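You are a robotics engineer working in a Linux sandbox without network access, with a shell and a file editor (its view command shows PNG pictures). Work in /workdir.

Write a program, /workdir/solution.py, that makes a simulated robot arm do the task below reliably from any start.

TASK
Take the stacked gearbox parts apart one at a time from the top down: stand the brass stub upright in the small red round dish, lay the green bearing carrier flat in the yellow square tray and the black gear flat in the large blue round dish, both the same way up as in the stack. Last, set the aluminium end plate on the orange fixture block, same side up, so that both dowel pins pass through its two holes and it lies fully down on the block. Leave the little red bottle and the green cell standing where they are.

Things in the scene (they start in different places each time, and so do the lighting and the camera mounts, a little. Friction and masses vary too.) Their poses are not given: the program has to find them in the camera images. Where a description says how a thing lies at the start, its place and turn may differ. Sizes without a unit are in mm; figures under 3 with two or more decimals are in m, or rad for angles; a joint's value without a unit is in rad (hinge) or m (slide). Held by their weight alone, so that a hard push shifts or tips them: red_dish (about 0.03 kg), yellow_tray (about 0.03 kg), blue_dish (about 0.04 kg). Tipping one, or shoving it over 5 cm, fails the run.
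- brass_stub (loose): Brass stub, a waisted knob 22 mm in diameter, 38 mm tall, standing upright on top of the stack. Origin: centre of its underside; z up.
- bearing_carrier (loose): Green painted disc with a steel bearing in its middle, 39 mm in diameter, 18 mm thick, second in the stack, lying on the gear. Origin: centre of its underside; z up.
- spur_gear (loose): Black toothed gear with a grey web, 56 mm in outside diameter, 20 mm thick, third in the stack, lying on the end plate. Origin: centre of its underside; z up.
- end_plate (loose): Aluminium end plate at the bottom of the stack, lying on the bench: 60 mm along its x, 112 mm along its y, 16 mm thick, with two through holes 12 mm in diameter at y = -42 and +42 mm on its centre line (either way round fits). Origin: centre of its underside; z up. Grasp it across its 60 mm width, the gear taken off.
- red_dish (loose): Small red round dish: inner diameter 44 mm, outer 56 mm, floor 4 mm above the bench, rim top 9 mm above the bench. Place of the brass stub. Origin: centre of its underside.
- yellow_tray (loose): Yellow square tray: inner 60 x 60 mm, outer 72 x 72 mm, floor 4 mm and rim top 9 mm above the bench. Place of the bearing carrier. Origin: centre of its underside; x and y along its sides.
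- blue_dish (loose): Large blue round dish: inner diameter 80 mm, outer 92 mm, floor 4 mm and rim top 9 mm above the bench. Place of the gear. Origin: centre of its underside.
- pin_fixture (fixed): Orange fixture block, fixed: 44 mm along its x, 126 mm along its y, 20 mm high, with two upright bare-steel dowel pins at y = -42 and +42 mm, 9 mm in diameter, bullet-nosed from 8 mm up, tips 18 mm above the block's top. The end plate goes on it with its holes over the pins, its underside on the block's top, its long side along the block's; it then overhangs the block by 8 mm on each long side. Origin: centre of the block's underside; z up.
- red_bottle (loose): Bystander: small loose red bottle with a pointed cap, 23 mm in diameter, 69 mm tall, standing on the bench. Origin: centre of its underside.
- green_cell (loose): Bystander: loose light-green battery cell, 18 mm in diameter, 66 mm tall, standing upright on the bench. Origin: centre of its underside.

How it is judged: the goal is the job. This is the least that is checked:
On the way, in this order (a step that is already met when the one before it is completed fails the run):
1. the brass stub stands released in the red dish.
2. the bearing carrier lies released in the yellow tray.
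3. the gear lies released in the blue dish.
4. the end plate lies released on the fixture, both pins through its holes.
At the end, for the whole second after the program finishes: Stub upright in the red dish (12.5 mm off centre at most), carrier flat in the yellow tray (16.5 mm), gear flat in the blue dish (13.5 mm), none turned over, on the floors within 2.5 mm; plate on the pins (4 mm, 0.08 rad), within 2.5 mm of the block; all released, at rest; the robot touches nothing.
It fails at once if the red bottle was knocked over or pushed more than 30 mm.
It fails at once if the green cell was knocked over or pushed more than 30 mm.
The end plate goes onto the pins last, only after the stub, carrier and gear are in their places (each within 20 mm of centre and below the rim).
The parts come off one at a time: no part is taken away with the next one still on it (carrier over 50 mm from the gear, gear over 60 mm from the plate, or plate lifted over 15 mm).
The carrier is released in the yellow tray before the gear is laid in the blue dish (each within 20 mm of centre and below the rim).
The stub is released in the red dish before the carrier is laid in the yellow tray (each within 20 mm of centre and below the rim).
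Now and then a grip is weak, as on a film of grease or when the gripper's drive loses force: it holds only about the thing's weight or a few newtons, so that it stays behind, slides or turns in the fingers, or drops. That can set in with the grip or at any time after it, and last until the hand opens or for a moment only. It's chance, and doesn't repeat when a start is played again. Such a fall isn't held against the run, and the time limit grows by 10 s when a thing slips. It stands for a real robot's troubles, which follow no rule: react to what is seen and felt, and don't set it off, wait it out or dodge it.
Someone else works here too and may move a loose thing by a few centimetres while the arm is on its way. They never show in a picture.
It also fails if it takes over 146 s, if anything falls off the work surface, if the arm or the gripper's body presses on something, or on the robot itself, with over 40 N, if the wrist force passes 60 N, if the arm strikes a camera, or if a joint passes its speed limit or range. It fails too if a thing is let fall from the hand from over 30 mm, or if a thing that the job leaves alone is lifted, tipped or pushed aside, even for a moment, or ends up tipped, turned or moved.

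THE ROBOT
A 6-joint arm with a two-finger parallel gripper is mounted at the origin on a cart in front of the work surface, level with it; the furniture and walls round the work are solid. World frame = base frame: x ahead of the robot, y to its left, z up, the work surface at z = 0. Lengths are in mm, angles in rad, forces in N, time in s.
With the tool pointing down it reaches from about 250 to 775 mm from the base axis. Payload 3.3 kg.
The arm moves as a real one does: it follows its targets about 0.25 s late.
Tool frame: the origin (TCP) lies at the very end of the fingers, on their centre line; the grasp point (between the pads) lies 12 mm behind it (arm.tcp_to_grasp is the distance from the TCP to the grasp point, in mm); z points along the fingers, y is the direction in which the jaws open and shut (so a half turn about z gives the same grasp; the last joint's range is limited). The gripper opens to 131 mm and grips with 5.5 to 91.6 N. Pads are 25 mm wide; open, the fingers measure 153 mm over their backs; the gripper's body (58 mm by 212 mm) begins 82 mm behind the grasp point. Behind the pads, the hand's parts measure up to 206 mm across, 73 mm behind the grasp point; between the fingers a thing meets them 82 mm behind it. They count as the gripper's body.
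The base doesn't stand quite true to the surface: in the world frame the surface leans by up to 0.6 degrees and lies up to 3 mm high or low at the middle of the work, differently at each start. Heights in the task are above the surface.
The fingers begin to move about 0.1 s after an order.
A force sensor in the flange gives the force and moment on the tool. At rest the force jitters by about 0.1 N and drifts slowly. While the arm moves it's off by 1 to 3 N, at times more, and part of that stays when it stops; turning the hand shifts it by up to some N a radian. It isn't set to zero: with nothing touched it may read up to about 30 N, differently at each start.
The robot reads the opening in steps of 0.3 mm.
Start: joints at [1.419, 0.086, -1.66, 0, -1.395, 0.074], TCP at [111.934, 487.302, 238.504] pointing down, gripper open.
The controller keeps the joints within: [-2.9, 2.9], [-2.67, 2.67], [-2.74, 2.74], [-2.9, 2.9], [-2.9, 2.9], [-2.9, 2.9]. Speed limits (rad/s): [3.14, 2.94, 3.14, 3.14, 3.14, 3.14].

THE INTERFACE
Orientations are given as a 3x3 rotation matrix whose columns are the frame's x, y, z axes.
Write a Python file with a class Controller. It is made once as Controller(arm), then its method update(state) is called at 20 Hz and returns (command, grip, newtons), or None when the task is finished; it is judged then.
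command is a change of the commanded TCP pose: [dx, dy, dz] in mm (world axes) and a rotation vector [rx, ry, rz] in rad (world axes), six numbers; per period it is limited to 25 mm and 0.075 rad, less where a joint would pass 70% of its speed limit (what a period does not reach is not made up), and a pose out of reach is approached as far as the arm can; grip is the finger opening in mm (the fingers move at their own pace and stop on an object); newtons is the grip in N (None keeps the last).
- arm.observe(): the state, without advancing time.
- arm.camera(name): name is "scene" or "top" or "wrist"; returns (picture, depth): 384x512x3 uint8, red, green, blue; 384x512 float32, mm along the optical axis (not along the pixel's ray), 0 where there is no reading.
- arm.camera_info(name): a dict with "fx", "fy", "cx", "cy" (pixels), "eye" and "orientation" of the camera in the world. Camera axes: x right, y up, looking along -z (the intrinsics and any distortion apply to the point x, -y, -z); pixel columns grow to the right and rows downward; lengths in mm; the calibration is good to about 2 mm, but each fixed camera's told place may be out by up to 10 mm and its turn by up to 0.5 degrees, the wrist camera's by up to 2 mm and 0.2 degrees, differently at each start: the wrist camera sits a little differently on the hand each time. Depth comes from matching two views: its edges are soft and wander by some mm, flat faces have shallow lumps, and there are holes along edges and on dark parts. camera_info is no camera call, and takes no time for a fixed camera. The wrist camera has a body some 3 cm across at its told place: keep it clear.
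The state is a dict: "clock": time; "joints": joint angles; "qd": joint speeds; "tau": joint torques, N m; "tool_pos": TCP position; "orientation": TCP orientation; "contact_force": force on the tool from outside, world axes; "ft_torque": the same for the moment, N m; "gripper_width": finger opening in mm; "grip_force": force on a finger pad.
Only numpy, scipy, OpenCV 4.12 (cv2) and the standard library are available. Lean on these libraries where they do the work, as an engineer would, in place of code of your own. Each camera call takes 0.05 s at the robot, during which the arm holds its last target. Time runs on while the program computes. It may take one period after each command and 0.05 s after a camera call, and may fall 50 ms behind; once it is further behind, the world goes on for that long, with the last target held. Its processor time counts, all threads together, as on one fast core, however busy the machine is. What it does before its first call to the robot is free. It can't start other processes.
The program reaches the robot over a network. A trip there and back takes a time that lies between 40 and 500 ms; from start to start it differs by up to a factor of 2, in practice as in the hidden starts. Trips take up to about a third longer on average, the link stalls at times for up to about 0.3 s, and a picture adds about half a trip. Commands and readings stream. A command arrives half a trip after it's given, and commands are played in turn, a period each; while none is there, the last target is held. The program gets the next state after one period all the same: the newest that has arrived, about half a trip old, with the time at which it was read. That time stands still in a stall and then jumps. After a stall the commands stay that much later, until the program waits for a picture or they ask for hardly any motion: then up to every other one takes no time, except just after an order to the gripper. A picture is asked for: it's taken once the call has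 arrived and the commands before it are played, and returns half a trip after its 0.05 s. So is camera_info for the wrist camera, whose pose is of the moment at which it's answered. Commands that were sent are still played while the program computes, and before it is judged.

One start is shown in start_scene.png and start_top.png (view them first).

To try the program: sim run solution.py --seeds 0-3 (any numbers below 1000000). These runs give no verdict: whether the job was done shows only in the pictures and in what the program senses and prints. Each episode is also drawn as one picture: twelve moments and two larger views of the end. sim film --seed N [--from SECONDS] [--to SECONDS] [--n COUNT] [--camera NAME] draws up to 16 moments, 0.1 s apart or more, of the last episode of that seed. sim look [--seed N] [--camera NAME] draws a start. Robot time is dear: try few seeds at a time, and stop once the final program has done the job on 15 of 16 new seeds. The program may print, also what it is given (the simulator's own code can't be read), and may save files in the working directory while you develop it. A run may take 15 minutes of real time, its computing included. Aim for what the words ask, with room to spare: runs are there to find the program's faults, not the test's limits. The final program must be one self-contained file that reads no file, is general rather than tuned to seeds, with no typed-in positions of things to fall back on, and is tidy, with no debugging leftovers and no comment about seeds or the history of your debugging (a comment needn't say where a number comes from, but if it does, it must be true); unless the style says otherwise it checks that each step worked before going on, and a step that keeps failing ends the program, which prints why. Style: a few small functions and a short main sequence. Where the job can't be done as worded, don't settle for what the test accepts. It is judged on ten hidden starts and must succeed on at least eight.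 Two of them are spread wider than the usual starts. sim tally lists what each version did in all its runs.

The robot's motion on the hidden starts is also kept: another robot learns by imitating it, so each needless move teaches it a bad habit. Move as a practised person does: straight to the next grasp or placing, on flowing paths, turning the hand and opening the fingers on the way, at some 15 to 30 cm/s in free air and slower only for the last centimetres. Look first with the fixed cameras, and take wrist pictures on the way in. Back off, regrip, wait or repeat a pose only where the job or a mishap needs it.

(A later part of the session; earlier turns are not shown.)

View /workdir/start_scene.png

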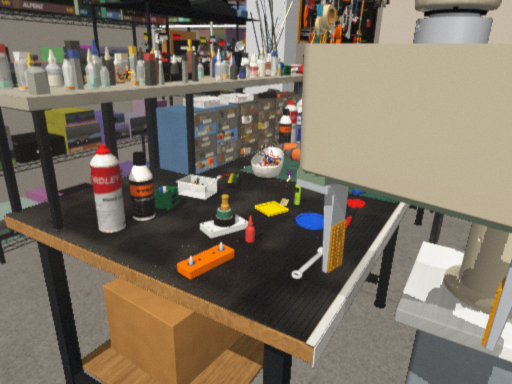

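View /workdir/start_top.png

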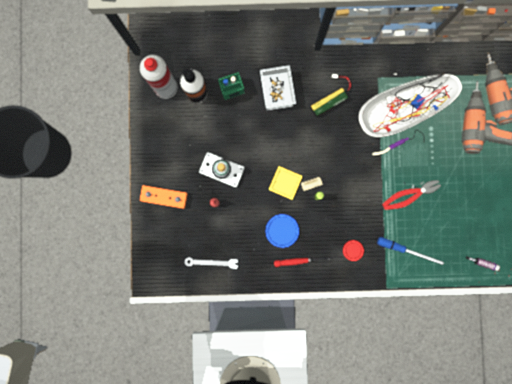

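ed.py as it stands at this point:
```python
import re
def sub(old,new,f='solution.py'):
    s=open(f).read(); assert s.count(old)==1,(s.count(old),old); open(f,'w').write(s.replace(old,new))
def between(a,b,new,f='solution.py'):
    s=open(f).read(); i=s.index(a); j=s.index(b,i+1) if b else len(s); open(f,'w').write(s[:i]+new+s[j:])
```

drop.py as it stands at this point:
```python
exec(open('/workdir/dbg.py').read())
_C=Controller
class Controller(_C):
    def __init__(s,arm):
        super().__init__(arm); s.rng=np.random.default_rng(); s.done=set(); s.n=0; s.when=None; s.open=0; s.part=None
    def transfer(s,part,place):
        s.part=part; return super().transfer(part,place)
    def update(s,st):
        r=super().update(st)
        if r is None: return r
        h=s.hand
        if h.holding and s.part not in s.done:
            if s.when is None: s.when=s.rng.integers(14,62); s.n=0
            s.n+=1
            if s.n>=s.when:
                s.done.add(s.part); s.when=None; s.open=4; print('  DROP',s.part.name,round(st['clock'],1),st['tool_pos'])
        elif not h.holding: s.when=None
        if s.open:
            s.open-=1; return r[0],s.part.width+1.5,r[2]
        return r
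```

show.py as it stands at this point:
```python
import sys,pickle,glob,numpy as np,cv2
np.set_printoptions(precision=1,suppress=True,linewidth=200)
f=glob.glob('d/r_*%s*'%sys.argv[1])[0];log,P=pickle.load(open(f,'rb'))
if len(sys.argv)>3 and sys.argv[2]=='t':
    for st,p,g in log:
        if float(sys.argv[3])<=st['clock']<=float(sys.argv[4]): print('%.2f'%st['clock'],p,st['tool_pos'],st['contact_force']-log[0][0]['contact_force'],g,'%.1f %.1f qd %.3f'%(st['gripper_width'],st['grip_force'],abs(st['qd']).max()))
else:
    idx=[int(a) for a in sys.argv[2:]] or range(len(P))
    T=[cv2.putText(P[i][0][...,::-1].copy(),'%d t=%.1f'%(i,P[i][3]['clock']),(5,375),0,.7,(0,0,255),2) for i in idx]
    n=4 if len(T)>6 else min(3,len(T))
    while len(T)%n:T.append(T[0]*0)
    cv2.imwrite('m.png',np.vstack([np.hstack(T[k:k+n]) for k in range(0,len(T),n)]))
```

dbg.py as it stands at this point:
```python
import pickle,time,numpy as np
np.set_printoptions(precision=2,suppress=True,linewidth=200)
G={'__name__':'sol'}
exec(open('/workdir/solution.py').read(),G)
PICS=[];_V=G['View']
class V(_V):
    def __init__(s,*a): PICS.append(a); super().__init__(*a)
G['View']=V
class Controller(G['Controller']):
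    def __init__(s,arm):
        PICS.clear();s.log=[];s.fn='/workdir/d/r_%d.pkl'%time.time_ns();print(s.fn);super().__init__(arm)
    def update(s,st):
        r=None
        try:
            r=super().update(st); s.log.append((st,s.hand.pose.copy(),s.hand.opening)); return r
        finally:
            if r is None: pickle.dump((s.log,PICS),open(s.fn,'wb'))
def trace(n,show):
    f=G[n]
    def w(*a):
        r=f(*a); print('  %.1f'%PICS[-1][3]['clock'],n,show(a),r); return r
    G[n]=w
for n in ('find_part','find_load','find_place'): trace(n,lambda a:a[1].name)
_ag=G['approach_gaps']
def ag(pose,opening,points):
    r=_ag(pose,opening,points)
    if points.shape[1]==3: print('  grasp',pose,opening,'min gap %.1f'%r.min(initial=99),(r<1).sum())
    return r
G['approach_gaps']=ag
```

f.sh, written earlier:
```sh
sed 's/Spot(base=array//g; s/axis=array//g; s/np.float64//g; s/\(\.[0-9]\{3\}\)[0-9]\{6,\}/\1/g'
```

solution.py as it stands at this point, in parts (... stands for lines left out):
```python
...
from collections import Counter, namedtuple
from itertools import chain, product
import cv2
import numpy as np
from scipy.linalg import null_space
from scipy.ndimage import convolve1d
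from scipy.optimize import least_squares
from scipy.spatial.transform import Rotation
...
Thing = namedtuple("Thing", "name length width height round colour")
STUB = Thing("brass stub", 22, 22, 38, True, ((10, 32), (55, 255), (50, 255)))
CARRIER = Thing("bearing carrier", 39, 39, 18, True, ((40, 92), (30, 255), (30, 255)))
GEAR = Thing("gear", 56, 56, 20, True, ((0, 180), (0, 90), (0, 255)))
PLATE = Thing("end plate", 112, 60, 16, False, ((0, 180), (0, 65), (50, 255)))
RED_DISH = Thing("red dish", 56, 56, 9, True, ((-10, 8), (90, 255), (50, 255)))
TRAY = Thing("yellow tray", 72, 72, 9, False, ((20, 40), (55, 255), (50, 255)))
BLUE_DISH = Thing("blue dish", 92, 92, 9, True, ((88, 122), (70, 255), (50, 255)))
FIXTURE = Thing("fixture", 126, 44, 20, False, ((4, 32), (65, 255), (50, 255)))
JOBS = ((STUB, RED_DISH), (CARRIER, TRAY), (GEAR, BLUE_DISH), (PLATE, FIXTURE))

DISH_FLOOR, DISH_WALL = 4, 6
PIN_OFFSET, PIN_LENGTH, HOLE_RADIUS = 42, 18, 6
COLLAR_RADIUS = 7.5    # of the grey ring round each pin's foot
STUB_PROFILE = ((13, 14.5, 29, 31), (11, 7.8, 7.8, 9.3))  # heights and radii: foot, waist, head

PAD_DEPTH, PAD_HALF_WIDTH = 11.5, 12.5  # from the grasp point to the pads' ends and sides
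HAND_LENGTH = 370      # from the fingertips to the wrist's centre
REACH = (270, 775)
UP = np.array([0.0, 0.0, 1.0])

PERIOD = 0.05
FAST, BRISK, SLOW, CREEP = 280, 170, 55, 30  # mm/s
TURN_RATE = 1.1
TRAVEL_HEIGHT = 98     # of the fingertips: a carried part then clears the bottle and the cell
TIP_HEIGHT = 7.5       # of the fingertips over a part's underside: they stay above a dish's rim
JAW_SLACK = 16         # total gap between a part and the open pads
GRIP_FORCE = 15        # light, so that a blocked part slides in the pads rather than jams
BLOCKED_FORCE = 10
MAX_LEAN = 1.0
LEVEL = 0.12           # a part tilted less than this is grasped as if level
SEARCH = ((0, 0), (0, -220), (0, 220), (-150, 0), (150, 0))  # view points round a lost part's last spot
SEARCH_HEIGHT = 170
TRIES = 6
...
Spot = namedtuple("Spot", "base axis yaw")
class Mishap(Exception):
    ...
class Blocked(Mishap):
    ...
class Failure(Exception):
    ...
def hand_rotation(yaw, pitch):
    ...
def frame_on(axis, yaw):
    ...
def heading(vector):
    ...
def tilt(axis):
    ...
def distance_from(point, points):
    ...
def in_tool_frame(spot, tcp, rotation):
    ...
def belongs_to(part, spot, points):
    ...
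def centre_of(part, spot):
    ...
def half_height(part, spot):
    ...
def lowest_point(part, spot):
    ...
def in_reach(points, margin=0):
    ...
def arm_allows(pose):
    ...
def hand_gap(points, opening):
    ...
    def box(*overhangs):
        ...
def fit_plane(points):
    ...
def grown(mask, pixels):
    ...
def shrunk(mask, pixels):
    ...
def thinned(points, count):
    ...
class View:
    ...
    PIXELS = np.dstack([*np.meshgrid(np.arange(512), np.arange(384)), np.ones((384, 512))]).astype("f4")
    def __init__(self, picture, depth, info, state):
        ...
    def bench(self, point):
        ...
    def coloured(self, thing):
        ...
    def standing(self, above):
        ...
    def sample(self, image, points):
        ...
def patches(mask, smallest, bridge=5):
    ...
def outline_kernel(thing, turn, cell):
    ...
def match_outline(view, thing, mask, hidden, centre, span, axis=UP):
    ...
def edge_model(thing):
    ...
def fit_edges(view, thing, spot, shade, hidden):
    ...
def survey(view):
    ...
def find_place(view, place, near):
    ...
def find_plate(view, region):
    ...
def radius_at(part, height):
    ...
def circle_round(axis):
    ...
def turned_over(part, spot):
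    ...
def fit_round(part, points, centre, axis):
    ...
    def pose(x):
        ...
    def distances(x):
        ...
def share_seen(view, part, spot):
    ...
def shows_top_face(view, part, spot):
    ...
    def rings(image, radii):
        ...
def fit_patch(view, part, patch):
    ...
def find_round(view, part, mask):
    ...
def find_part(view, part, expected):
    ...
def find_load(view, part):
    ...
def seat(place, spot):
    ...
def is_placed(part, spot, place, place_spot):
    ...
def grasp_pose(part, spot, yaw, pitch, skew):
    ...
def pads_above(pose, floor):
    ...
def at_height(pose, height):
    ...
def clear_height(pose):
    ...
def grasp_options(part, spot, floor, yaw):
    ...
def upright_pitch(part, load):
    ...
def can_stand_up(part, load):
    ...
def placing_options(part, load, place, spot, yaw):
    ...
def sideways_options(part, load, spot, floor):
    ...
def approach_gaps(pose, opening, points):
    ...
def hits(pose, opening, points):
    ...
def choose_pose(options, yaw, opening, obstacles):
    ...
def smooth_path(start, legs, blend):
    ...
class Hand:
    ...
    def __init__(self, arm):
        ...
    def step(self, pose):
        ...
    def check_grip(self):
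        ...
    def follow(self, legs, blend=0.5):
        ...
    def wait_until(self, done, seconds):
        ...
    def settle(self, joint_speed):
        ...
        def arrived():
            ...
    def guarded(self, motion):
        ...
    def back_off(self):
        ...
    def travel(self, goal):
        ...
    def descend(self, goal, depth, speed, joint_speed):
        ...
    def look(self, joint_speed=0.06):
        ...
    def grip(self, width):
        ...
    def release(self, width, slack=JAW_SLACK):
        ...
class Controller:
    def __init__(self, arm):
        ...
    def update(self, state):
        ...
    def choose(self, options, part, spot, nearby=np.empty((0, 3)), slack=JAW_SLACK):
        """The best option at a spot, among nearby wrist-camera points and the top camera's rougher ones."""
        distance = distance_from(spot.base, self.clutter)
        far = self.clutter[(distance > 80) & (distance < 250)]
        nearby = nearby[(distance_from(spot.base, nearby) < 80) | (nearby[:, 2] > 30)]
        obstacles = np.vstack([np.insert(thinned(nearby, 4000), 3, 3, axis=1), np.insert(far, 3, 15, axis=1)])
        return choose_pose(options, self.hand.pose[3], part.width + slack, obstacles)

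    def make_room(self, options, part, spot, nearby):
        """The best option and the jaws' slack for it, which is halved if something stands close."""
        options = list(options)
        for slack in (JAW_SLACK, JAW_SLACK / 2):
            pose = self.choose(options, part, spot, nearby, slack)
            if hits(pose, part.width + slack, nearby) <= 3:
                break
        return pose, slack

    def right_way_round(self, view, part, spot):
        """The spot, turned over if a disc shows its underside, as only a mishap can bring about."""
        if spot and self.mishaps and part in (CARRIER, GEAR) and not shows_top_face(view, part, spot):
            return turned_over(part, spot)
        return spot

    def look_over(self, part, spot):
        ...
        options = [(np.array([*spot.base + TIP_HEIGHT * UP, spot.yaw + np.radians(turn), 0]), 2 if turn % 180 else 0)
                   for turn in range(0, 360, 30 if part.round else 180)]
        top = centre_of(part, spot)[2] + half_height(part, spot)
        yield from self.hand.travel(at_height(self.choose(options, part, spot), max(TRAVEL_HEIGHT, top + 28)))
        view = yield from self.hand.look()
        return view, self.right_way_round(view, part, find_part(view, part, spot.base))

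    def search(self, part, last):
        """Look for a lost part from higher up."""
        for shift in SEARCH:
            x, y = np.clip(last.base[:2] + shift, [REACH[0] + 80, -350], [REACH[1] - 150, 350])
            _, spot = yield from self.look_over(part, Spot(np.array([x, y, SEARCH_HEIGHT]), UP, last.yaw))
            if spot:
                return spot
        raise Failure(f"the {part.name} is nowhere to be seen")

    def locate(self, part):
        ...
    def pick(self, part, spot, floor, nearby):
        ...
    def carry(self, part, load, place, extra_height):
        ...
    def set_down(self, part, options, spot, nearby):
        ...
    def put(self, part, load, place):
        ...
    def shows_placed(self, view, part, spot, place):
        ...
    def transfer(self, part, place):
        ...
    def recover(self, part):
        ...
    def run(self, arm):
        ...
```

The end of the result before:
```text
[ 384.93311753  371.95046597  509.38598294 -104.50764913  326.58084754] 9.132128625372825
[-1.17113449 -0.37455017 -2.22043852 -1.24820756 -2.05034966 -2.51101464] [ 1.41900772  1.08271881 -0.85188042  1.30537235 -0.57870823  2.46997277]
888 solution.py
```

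```bash
cd /workdir; python3 - <<'E'
from ed import *
sub("HAND_LENGTH = 370      # from the fingertips to the wrist's centre","HAND_LENGTH = 370      # roughly, from the fingertips to the arm's wrist")
E
sim run drop.py --seeds 16-18 | sh f.sh | grep -v find_place
```

```text
seed 16: ran (67.84 s, 0.56 s of it while the program computed)
  peaks (forces smoothed over 0.04 s; joint_speed as a share of its limit): {'wrist_N': 8.86, 'joint_speed': 0.41}; upsets: ['red_dish was moved 20 mm at 6.1 s']
  printed:
    /workdir/d/r_1799219243963134959.pkl
      3.2 find_part brass stub ([545.19, 248.76,  54.69]), ([-0.01,  0.03,  1.  ]), yaw=0.0)
      grasp [545.19 248.76  62.19   2.57   0.  ] 38 min gap 6.7 0
      grasp [545.19 248.76  62.19   2.57   0.  ] 38 min gap 6.7 0
      DROP brass stub 6.3 [530.02  33.94 109.49]
    The brass stub: it slipped out of the fingers.
      8.3 find_part brass stub ([541.43, -94.21,  14.32]), ([ 0.48, -0.87, -0.06]), yaw=0.0)
      9.5 find_part brass stub ([543.67, -94.16,  13.88]), ([ 0.43, -0.9 , -0.03]), yaw=0.0)
      grasp [ 550.08 -107.57   18.7    -1.12    0.95] 38 min gap 4.7 0
      grasp [ 550.08 -107.57   18.7    -1.12    0.95] 38 min gap 4.7 0
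      17.9 find_load brass stub ([ 537.18, -148.7 ,  103.84]), ([ 0.3 , -0.52,  0.8 ]), yaw=0.0)
      grasp [ 539.62 -154.19   23.14   -1.12   -0.64] 38 min gap 17.3 0
      21.6 find_part brass stub ([ 540.49, -159.79,    7.01]), ([0.  , 0.03, 1.  ]), yaw=0.0)
      24.4 find_part bearing carrier ([544.45, 251.94,  37.6 ]), ([ 0.01, -0.  ,  1.  ]), yaw=0.0)
      grasp [544.45 251.94  45.1   -0.58   0.  ] 55 min gap 8.0 0
      grasp [544.45 251.94  45.1   -0.58   0.  ] 55 min gap 8.0 0
      DROP bearing carrier 26.4 [540.89 250.19  54.25]
    The bearing carrier: it slipped out of the fingers.
      28.5 find_part bearing carrier ([616.12, 177.14,   2.  ]), ([ 0.01, -0.  ,  1.  ]), yaw=0.0)
      grasp [616.12 177.14   9.5   -0.58   0.  ] 55 min gap 27.6 0
      grasp [616.12 177.14   9.5   -0.58   0.  ] 55 min gap 27.6 0
      33.0 find_load bearing carrier ([580.71,  28.66,  89.77]), ([ 0., -0.,  1.]), yaw=0.0)
      grasp [587.51  35.63  13.94  -0.58   0.  ] 55 min gap 30.4 0
      34.7 find_part bearing carrier ([587.29,  35.61,   7.09]), ([0.  , 0.01, 1.  ]), yaw=0.0)
      36.9 find_part gear ([543.82, 247.89,  17.36]), ([-0.  ,  0.01,  1.  ]), yaw=0.0)
      grasp [543.82 247.89  24.86  -0.58   0.  ] 72 min gap 8.4 0
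      grasp [543.82 247.89  24.86  -0.58   0.  ] 72 min gap 8.4 0
      DROP gear 39.5 [548.78 174.96  98.69]
    The gear: it slipped out of the fingers.
      41.7 find_part bearing carrier ([588.96,  36.4 ,   6.77]), ([0.01, 0.02, 1.  ]), yaw=0.0)
      42.9 find_part gear ([544.36,  90.66,   1.83]), ([0.01, 0.  , 1.  ]), yaw=0.0)
      grasp [544.36  90.66   9.33  -0.58   0.  ] 72 min gap 3.5 0
      grasp [544.36  90.66   9.33  -0.58   0.  ] 72 min gap 3.5 0
      48.0 find_load gear ([ 556.86, -276.02,   90.56]), ([0.01, 0.  , 1.  ]), yaw=0.0)
      grasp [ 563.38 -270.04   15.01   -0.58    0.  ] 72 min gap 64.2 0
      49.8 find_part gear ([ 563.  , -269.25,    8.22]), ([0.01, 0.  , 1.  ]), yaw=0.0)
      53.0 find_part end plate ([544.59, 251.38,   0.96]), ([0.  , 0.01, 1.  ]), yaw=(2.544))
      grasp [544.59 251.38   5.46  -0.6    0.  ] 76 min gap 50.7 0
      grasp [544.59 251.38   5.46  -0.6    0.  ] 76 min gap 50.7 0
      DROP end plate 56.8 [480.79 -14.86 100.21]
    The end plate: it slipped out of the fingers.
      58.4 find_part end plate ([407.18, -11.87,   2.62]), ([0.01, 0.  , 1.  ]), yaw=(1.252))
      59.7 find_part end plate ([406.52, -11.66,   2.16]), ([0.  , 0.01, 1.  ]), yaw=(1.249))
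      grasp [400.84 -28.74   6.66  -1.89   0.  ] 76 min gap 3.3 0
      grasp [400.84 -28.74   6.66  -1.89   0.  ] 76 min gap 3.3 0
      63.3 find_load end plate ([476.91, -24.5 ,  93.5 ]), ([0.  , 0.01, 1.  ]), yaw=(1.355))
      grasp [472.59 -63.38  26.97  -1.79   0.  ] 76 min gap 17.9 0
      65.4 find_part end plate ([476.05, -45.59,  23.1 ]), ([0., 0., 1.]), yaw=(1.347))
    All four parts are in place.
seed 17: ran (14.35 s, 0.38 s of it while the program computed)
  peaks (forces smoothed over 0.04 s; joint_speed as a share of its limit): {'wrist_N': 8.65, 'joint_speed': 0.31}
  printed:
    /workdir/d/r_1799219244028592960.pkl
      2.9 find_part brass stub ([498.98, 241.89,  58.99]), ([ 0.02, -0.02,  1.  ]), yaw=0.0)
      grasp [498.98 241.89  66.49   0.63   0.  ] 38 min gap 6.3 0
      grasp [498.98 241.89  66.49   0.63   0.  ] 38 min gap 6.3 0
    The brass stub: it slipped out of the fingers.
      6.5 find_part brass stub ([495.18, 235.93,  59.73]), ([0.01, 0.01, 1.  ]), yaw=0.0)
      grasp [495.18 235.93  67.23   0.63   0.  ] 38 min gap 5.7 0
      grasp [495.18 235.93  67.23   0.63   0.  ] 38 min gap 5.7 0
      DROP brass stub 9.0 [495.16 156.83 116.58]
    The brass stub: it slipped out of the fingers.
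      11.0 find_part brass stub ([488.51,  54.91,  15.71]), ([-0.08, -1.  , -0.04]), yaw=0.0)
      12.9 find_part brass stub ([486.97,  55.02,  14.3 ]), ([-0.1 , -0.99, -0.03]), yaw=0.0)
      grasp [487.93  39.68  19.67   1.21  -0.95] 38 min gap 0.3 4
      grasp [485.3   37.52  13.77   1.48  -0.62] 30.0 min gap 0.0 30
      grasp [485.3   37.52  13.77   1.48  -0.62] 30.0 min gap 0.0 30
    Stopped: there is no room for the fingers beside the brass stub.
seed 18: ran (24.13 s, 0.68 s of it while the program computed)
  peaks (forces smoothed over 0.04 s; joint_speed as a share of its limit): {'wrist_N': 7.21, 'joint_speed': 0.36}; upsets: ['red_dish was moved 35 mm at 2.0 s']
  printed:
    /workdir/d/r_1799219243966440880.pkl
      3.8 find_part brass stub ([620.98,  52.71,  56.99]), ([-0.01,  0.02,  1.  ]), yaw=0.0)
      grasp [620.98  52.71  64.49   2.62   0.  ] 38 min gap 7.3 0
      grasp [620.98  52.71  64.49   2.62   0.  ] 38 min gap 7.3 0
      DROP brass stub 5.9 [616.71  52.37  73.6 ]
    The brass stub: it slipped out of the fingers.
      7.9 find_part brass stub None
      9.4 find_part brass stub None
      11.2 find_part brass stub ([ 498.82, -196.64,   10.81]), ([ 0.15, -0.97,  0.21]), yaw=0.0)
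      12.9 find_part brass stub None
      14.5 find_part brass stub None
      16.1 find_part brass stub None
      18.6 find_part brass stub None
      20.6 find_part brass stub None
      22.7 find_part brass stub None
    Stopped: the brass stub is nowhere to be seen.
seed 16 drawn, picture: /workdir/pics/film_27_16.png
seed 17 drawn, picture: /workdir/pics/film_27_17.png
seed 18 drawn, picture: /workdir/pics/film_27_18.png
3 run
```

```bash
cd /workdir; python3 show.py 028592960 2 3 4; cp m.png m1.png; python3 show.py 966440880 2 3 4 5 6 7; python3 -c "
import cv2,numpy as np
cv2.imwrite('m.png',np.vstack([cv2.imread('m1.png'),cv2.imread('m.png')]))"
```

View /workdir/m.png

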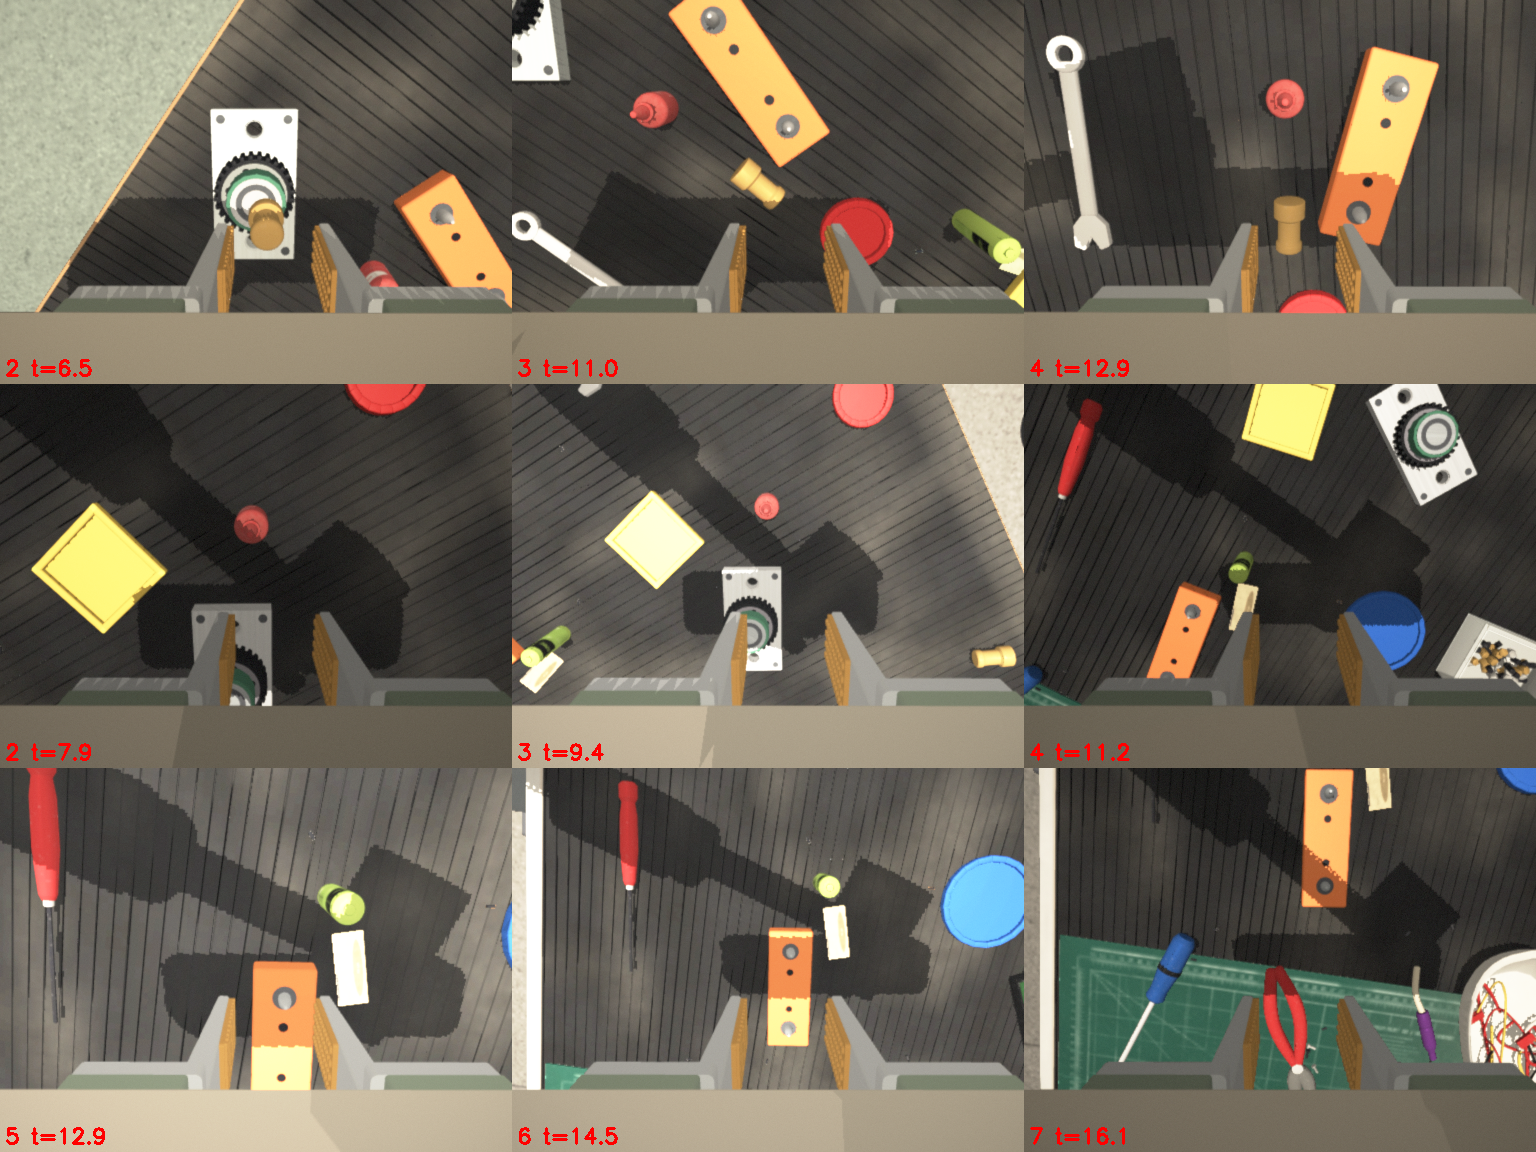

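```bash
cd /workdir; python3 - <<'E'
from ed import *
between("    def make_room","    def right_way_round",'''    def make_room(self, options, part, spot, nearby):
        """The best option and the jaws' slack for it, which is halved if that gets past something close."""
        options, choices = list(options), []
        for slack in (JAW_SLACK, JAW_SLACK / 2):
            pose = self.choose(options, part, spot, nearby, slack)
            choices.append((hits(pose, part.width + slack, nearby), pose, slack))
            if choices[-1][0] <= 3:
                break
        return min(choices, key=lambda choice: choice[0])[1:]

''')
between("    def search","    def pick",'''    def search(self, part, viewpoints):
        """Look for a lost part from higher up."""
        for x, y in viewpoints:
            _, spot = yield from self.look_over(part, Spot(np.array([x, y, SEARCH_HEIGHT]), UP, self.hand.pose[3]))
            if spot:
                return spot
        raise Failure(f"the {part.name} is nowhere to be seen within reach")

    def locate(self, part):
        """Find a part from close above. One on its side is seen twice, along its axis: it may be rolling."""
        self.hand.opening = part.width + JAW_SLACK
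        last = self.spots[part]
        viewpoints = iter(np.clip(last.base[:2] + SEARCH, [REACH[0] + 80, -350], [REACH[1] - 150, 350]))
        for _ in range(TRIES):
            view, spot = yield from self.look_over(part, last)
            near = spot is not None
            spot = spot or (yield from self.search(part, viewpoints))
            on_side = abs(spot.axis[2]) < 0.7
            if near and distance_from(centre_of(part, last), centre_of(part, spot)) < (3 if on_side else 60):
                return view, spot
            last = spot._replace(yaw=heading(spot.axis) if on_side else self.hand.pose[3])
        raise Failure(f"the {part.name} does not come to rest in sight")

''')
E
sim run solution.py --seeds 100-107
```

```text
seed 100: ran (49.23 s, 0.88 s of it while the program computed)
  peaks (forces smoothed over 0.04 s; joint_speed as a share of its limit): {'wrist_N': 31.63, 'joint_speed': 0.31}
  printed:
    The bearing carrier: it does not lie properly on the yellow tray.
    The bearing carrier: it does not lie properly on the yellow tray.
    The gear met something on its way down.
    All four parts are in place.
seed 101: ran (35.74 s, 0.94 s of it while the program computed)
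  peaks (forces smoothed over 0.04 s; joint_speed as a share of its limit): {'wrist_N': 7.13, 'joint_speed': 0.27}
  printed:
    All four parts are in place.
seed 102: ran (40.49 s, 0.42 s of it while the program computed)
  peaks (forces smoothed over 0.04 s; joint_speed as a share of its limit): {'wrist_N': 8.5, 'joint_speed': 0.23}; upsets: ['red_dish was moved 26 mm at 2.6 s']
  printed:
    The brass stub: it slipped out of the fingers.
    All four parts are in place.
seed 103: ran (35.66 s, 0.47 s of it while the program computed)
  peaks (forces smoothed over 0.04 s; joint_speed as a share of its limit): {'wrist_N': 7.91, 'joint_speed': 0.46}; upsets: ['red_dish was moved 18 mm at 2.2 s']
  printed:
    All four parts are in place.
seed 104: ran (35.08 s, 0.47 s of it while the program computed)
  peaks (forces smoothed over 0.04 s; joint_speed as a share of its limit): {'wrist_N': 8.52, 'joint_speed': 0.36}
  printed:
    All four parts are in place.
seed 105: ran (41.16 s, 0.43 s of it while the program computed)
  peaks (forces smoothed over 0.04 s; joint_speed as a share of its limit): {'wrist_N': 8.13, 'joint_speed': 0.33}; upsets: ['red_dish was moved 29 mm at 5.9 s']
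  printed:
    The end plate: it slipped out of the fingers.
    All four parts are in place.
seed 106: ran (35.48 s, 0.44 s of it while the program computed)
  peaks (forces smoothed over 0.04 s; joint_speed as a share of its limit): {'wrist_N': 8.65, 'joint_speed': 0.44}
  printed:
    All four parts are in place.
seed 107: ran (38.02 s, 0.32 s of it while the program computed)
  peaks (forces smoothed over 0.04 s; joint_speed as a share of its limit): {'wrist_N': 9.36, 'joint_speed': 0.27}
  printed:
    The brass stub: it slipped out of the fingers.
    All four parts are in place.
seed 100 drawn, picture: /workdir/pics/film_35_100.png
seed 101 drawn, picture: /workdir/pics/film_35_101.png
seed 102 drawn, picture: /workdir/pics/film_35_102.png
seed 103 drawn, picture: /workdir/pics/film_35_103.png
seed 104 drawn, picture: /workdir/pics/film_35_104.png
seed 105 drawn, picture: /workdir/pics/film_35_105.png
seed 106 drawn, picture: /workdir/pics/film_35_106.png
seed 107 drawn, picture: /workdir/pics/film_35_107.png
8 run
```

```bash
cd /workdir; sim run dbg.py --seeds 100 | sh f.sh | tee o.txt; python3 show.py $(grep -o 'r_[0-9]*' o.txt | cut -c10-)
```

View /workdir/m.png

View /workdir/pics/film_35_100.png

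```text
seed 100: ran (39.46 s, 0.29 s of it while the program computed)
  peaks (forces smoothed over 0.04 s; joint_speed as a share of its limit): {'wrist_N': 9.2, 'joint_speed': 0.31}
  printed:
    /workdir/d/r_1799219552993490786.pkl
      4.5 find_part brass stub ([ 505.4, -281.3,   53. ]), ([0.  , 0.02, 1.  ]), yaw=0.0)
      grasp [ 505.4  -281.3    60.5     1.68    0.  ] 38 min gap 6.4 0
      grasp [ 505.4  -281.3    60.5     1.68    0.  ] 38 min gap 6.4 0
      8.8 find_place red dish ([570.5 , 126.  ,  -1.62]), ([0., 0., 1.]), yaw=(0.0))
      8.8 find_load brass stub ([566.68, 109.78,  90.64]), ([-0.02,  0.02,  1.  ]), yaw=0.0)
      grasp [569.87 125.13  10.44   1.68   0.  ] 38 min gap 33.8 0
      10.7 find_part brass stub ([570.01, 126.16,   2.91]), ([-0.  ,  0.02,  1.  ]), yaw=0.0)
      10.7 find_place red dish ([569.  , 126.  ,  -1.15]), ([0., 0., 1.]), yaw=(0.0))
      13.8 find_part bearing carrier ([ 503.83, -281.98,   35.97]), ([ 0., -0.,  1.]), yaw=0.0)
      grasp [ 503.83 -281.98   43.47    1.68    0.  ] 55 min gap 8.5 0
      grasp [ 503.83 -281.98   43.47    1.68    0.  ] 55 min gap 8.5 0
      17.1 find_place yellow tray ([ 461. , -136.5,   -1. ]), ([0., 0., 1.]), yaw=(1.361))
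      17.1 find_load bearing carrier ([ 458.26, -153.17,   89.91]), ([ 0.01, -0.  ,  1.  ]), yaw=0.0)
      grasp [ 461.06 -138.52   11.47    1.68    0.  ] 55 min gap 37.0 0
      19.0 find_part bearing carrier ([ 460.53, -136.55,    4.49]), ([ 0.01, -0.  ,  1.  ]), yaw=0.0)
      19.0 find_place yellow tray ([ 471.5 , -145.5 ,   -0.57]), ([0., 0., 1.]), yaw=(0.680))
    The bearing carrier: it does not lie properly on the yellow tray.
      20.5 find_part bearing carrier ([ 461.57, -134.39,    5.46]), ([0.01, 0.  , 1.  ]), yaw=0.0)
      20.5 find_place yellow tray ([ 461.  , -141.  ,    0.49]), ([0., 0., 1.]), yaw=(-0.157))
      22.2 find_part gear ([ 506.18, -281.34,   15.95]), ([0.01, 0.  , 1.  ]), yaw=0.0)
      grasp [ 506.18 -281.34   23.45    1.68    0.  ] 72 min gap 8.7 0
      grasp [ 506.18 -281.34   23.45    1.68    0.  ] 72 min gap 8.7 0
      25.8 find_place blue dish ([ 665.  , -186.  ,   -2.19]), ([0., 0., 1.]), yaw=(0.0))
      25.8 find_load gear ([ 660.16, -201.73,   90.25]), ([0.01, 0.  , 1.  ]), yaw=0.0)
      grasp [ 664.92 -186.95   10.53    1.68    0.  ] 72 min gap 30.7 0
      27.7 find_part gear ([ 666.29, -185.71,    3.18]), ([ 0.01, -0.  ,  1.  ]), yaw=0.0)
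      27.7 find_place blue dish ([ 665.  , -186.  ,   -1.59]), ([0., 0., 1.]), yaw=(0.0))
      30.0 find_part end plate ([ 502.42, -280.77,   -0.59]), ([0.01, 0.  , 1.  ]), yaw=(1.658))
      grasp [ 502.42 -280.77    3.91    1.66    0.  ] 76 min gap 62.8 0
      grasp [ 502.42 -280.77    3.91    1.66    0.  ] 76 min gap 62.8 0
      34.6 find_place fixture ([482.63, 118.64,  -0.99]), ([0., 0., 1.]), yaw=(1.564))
      34.6 find_load end plate ([480.14,  74.19,  86.94]), ([0.  , 0.01, 1.  ]), yaw=(1.569))
      grasp [482.02 117.79  31.62   1.57   0.  ] 76 min gap 21.2 0
      36.9 find_part end plate ([481.97, 118.87,  19.81]), ([0.01, 0.  , 1.  ]), yaw=(1.564))
    All four parts are in place.
seed 100 drawn, picture: /workdir/pics/film_36_100.png
1 run
```

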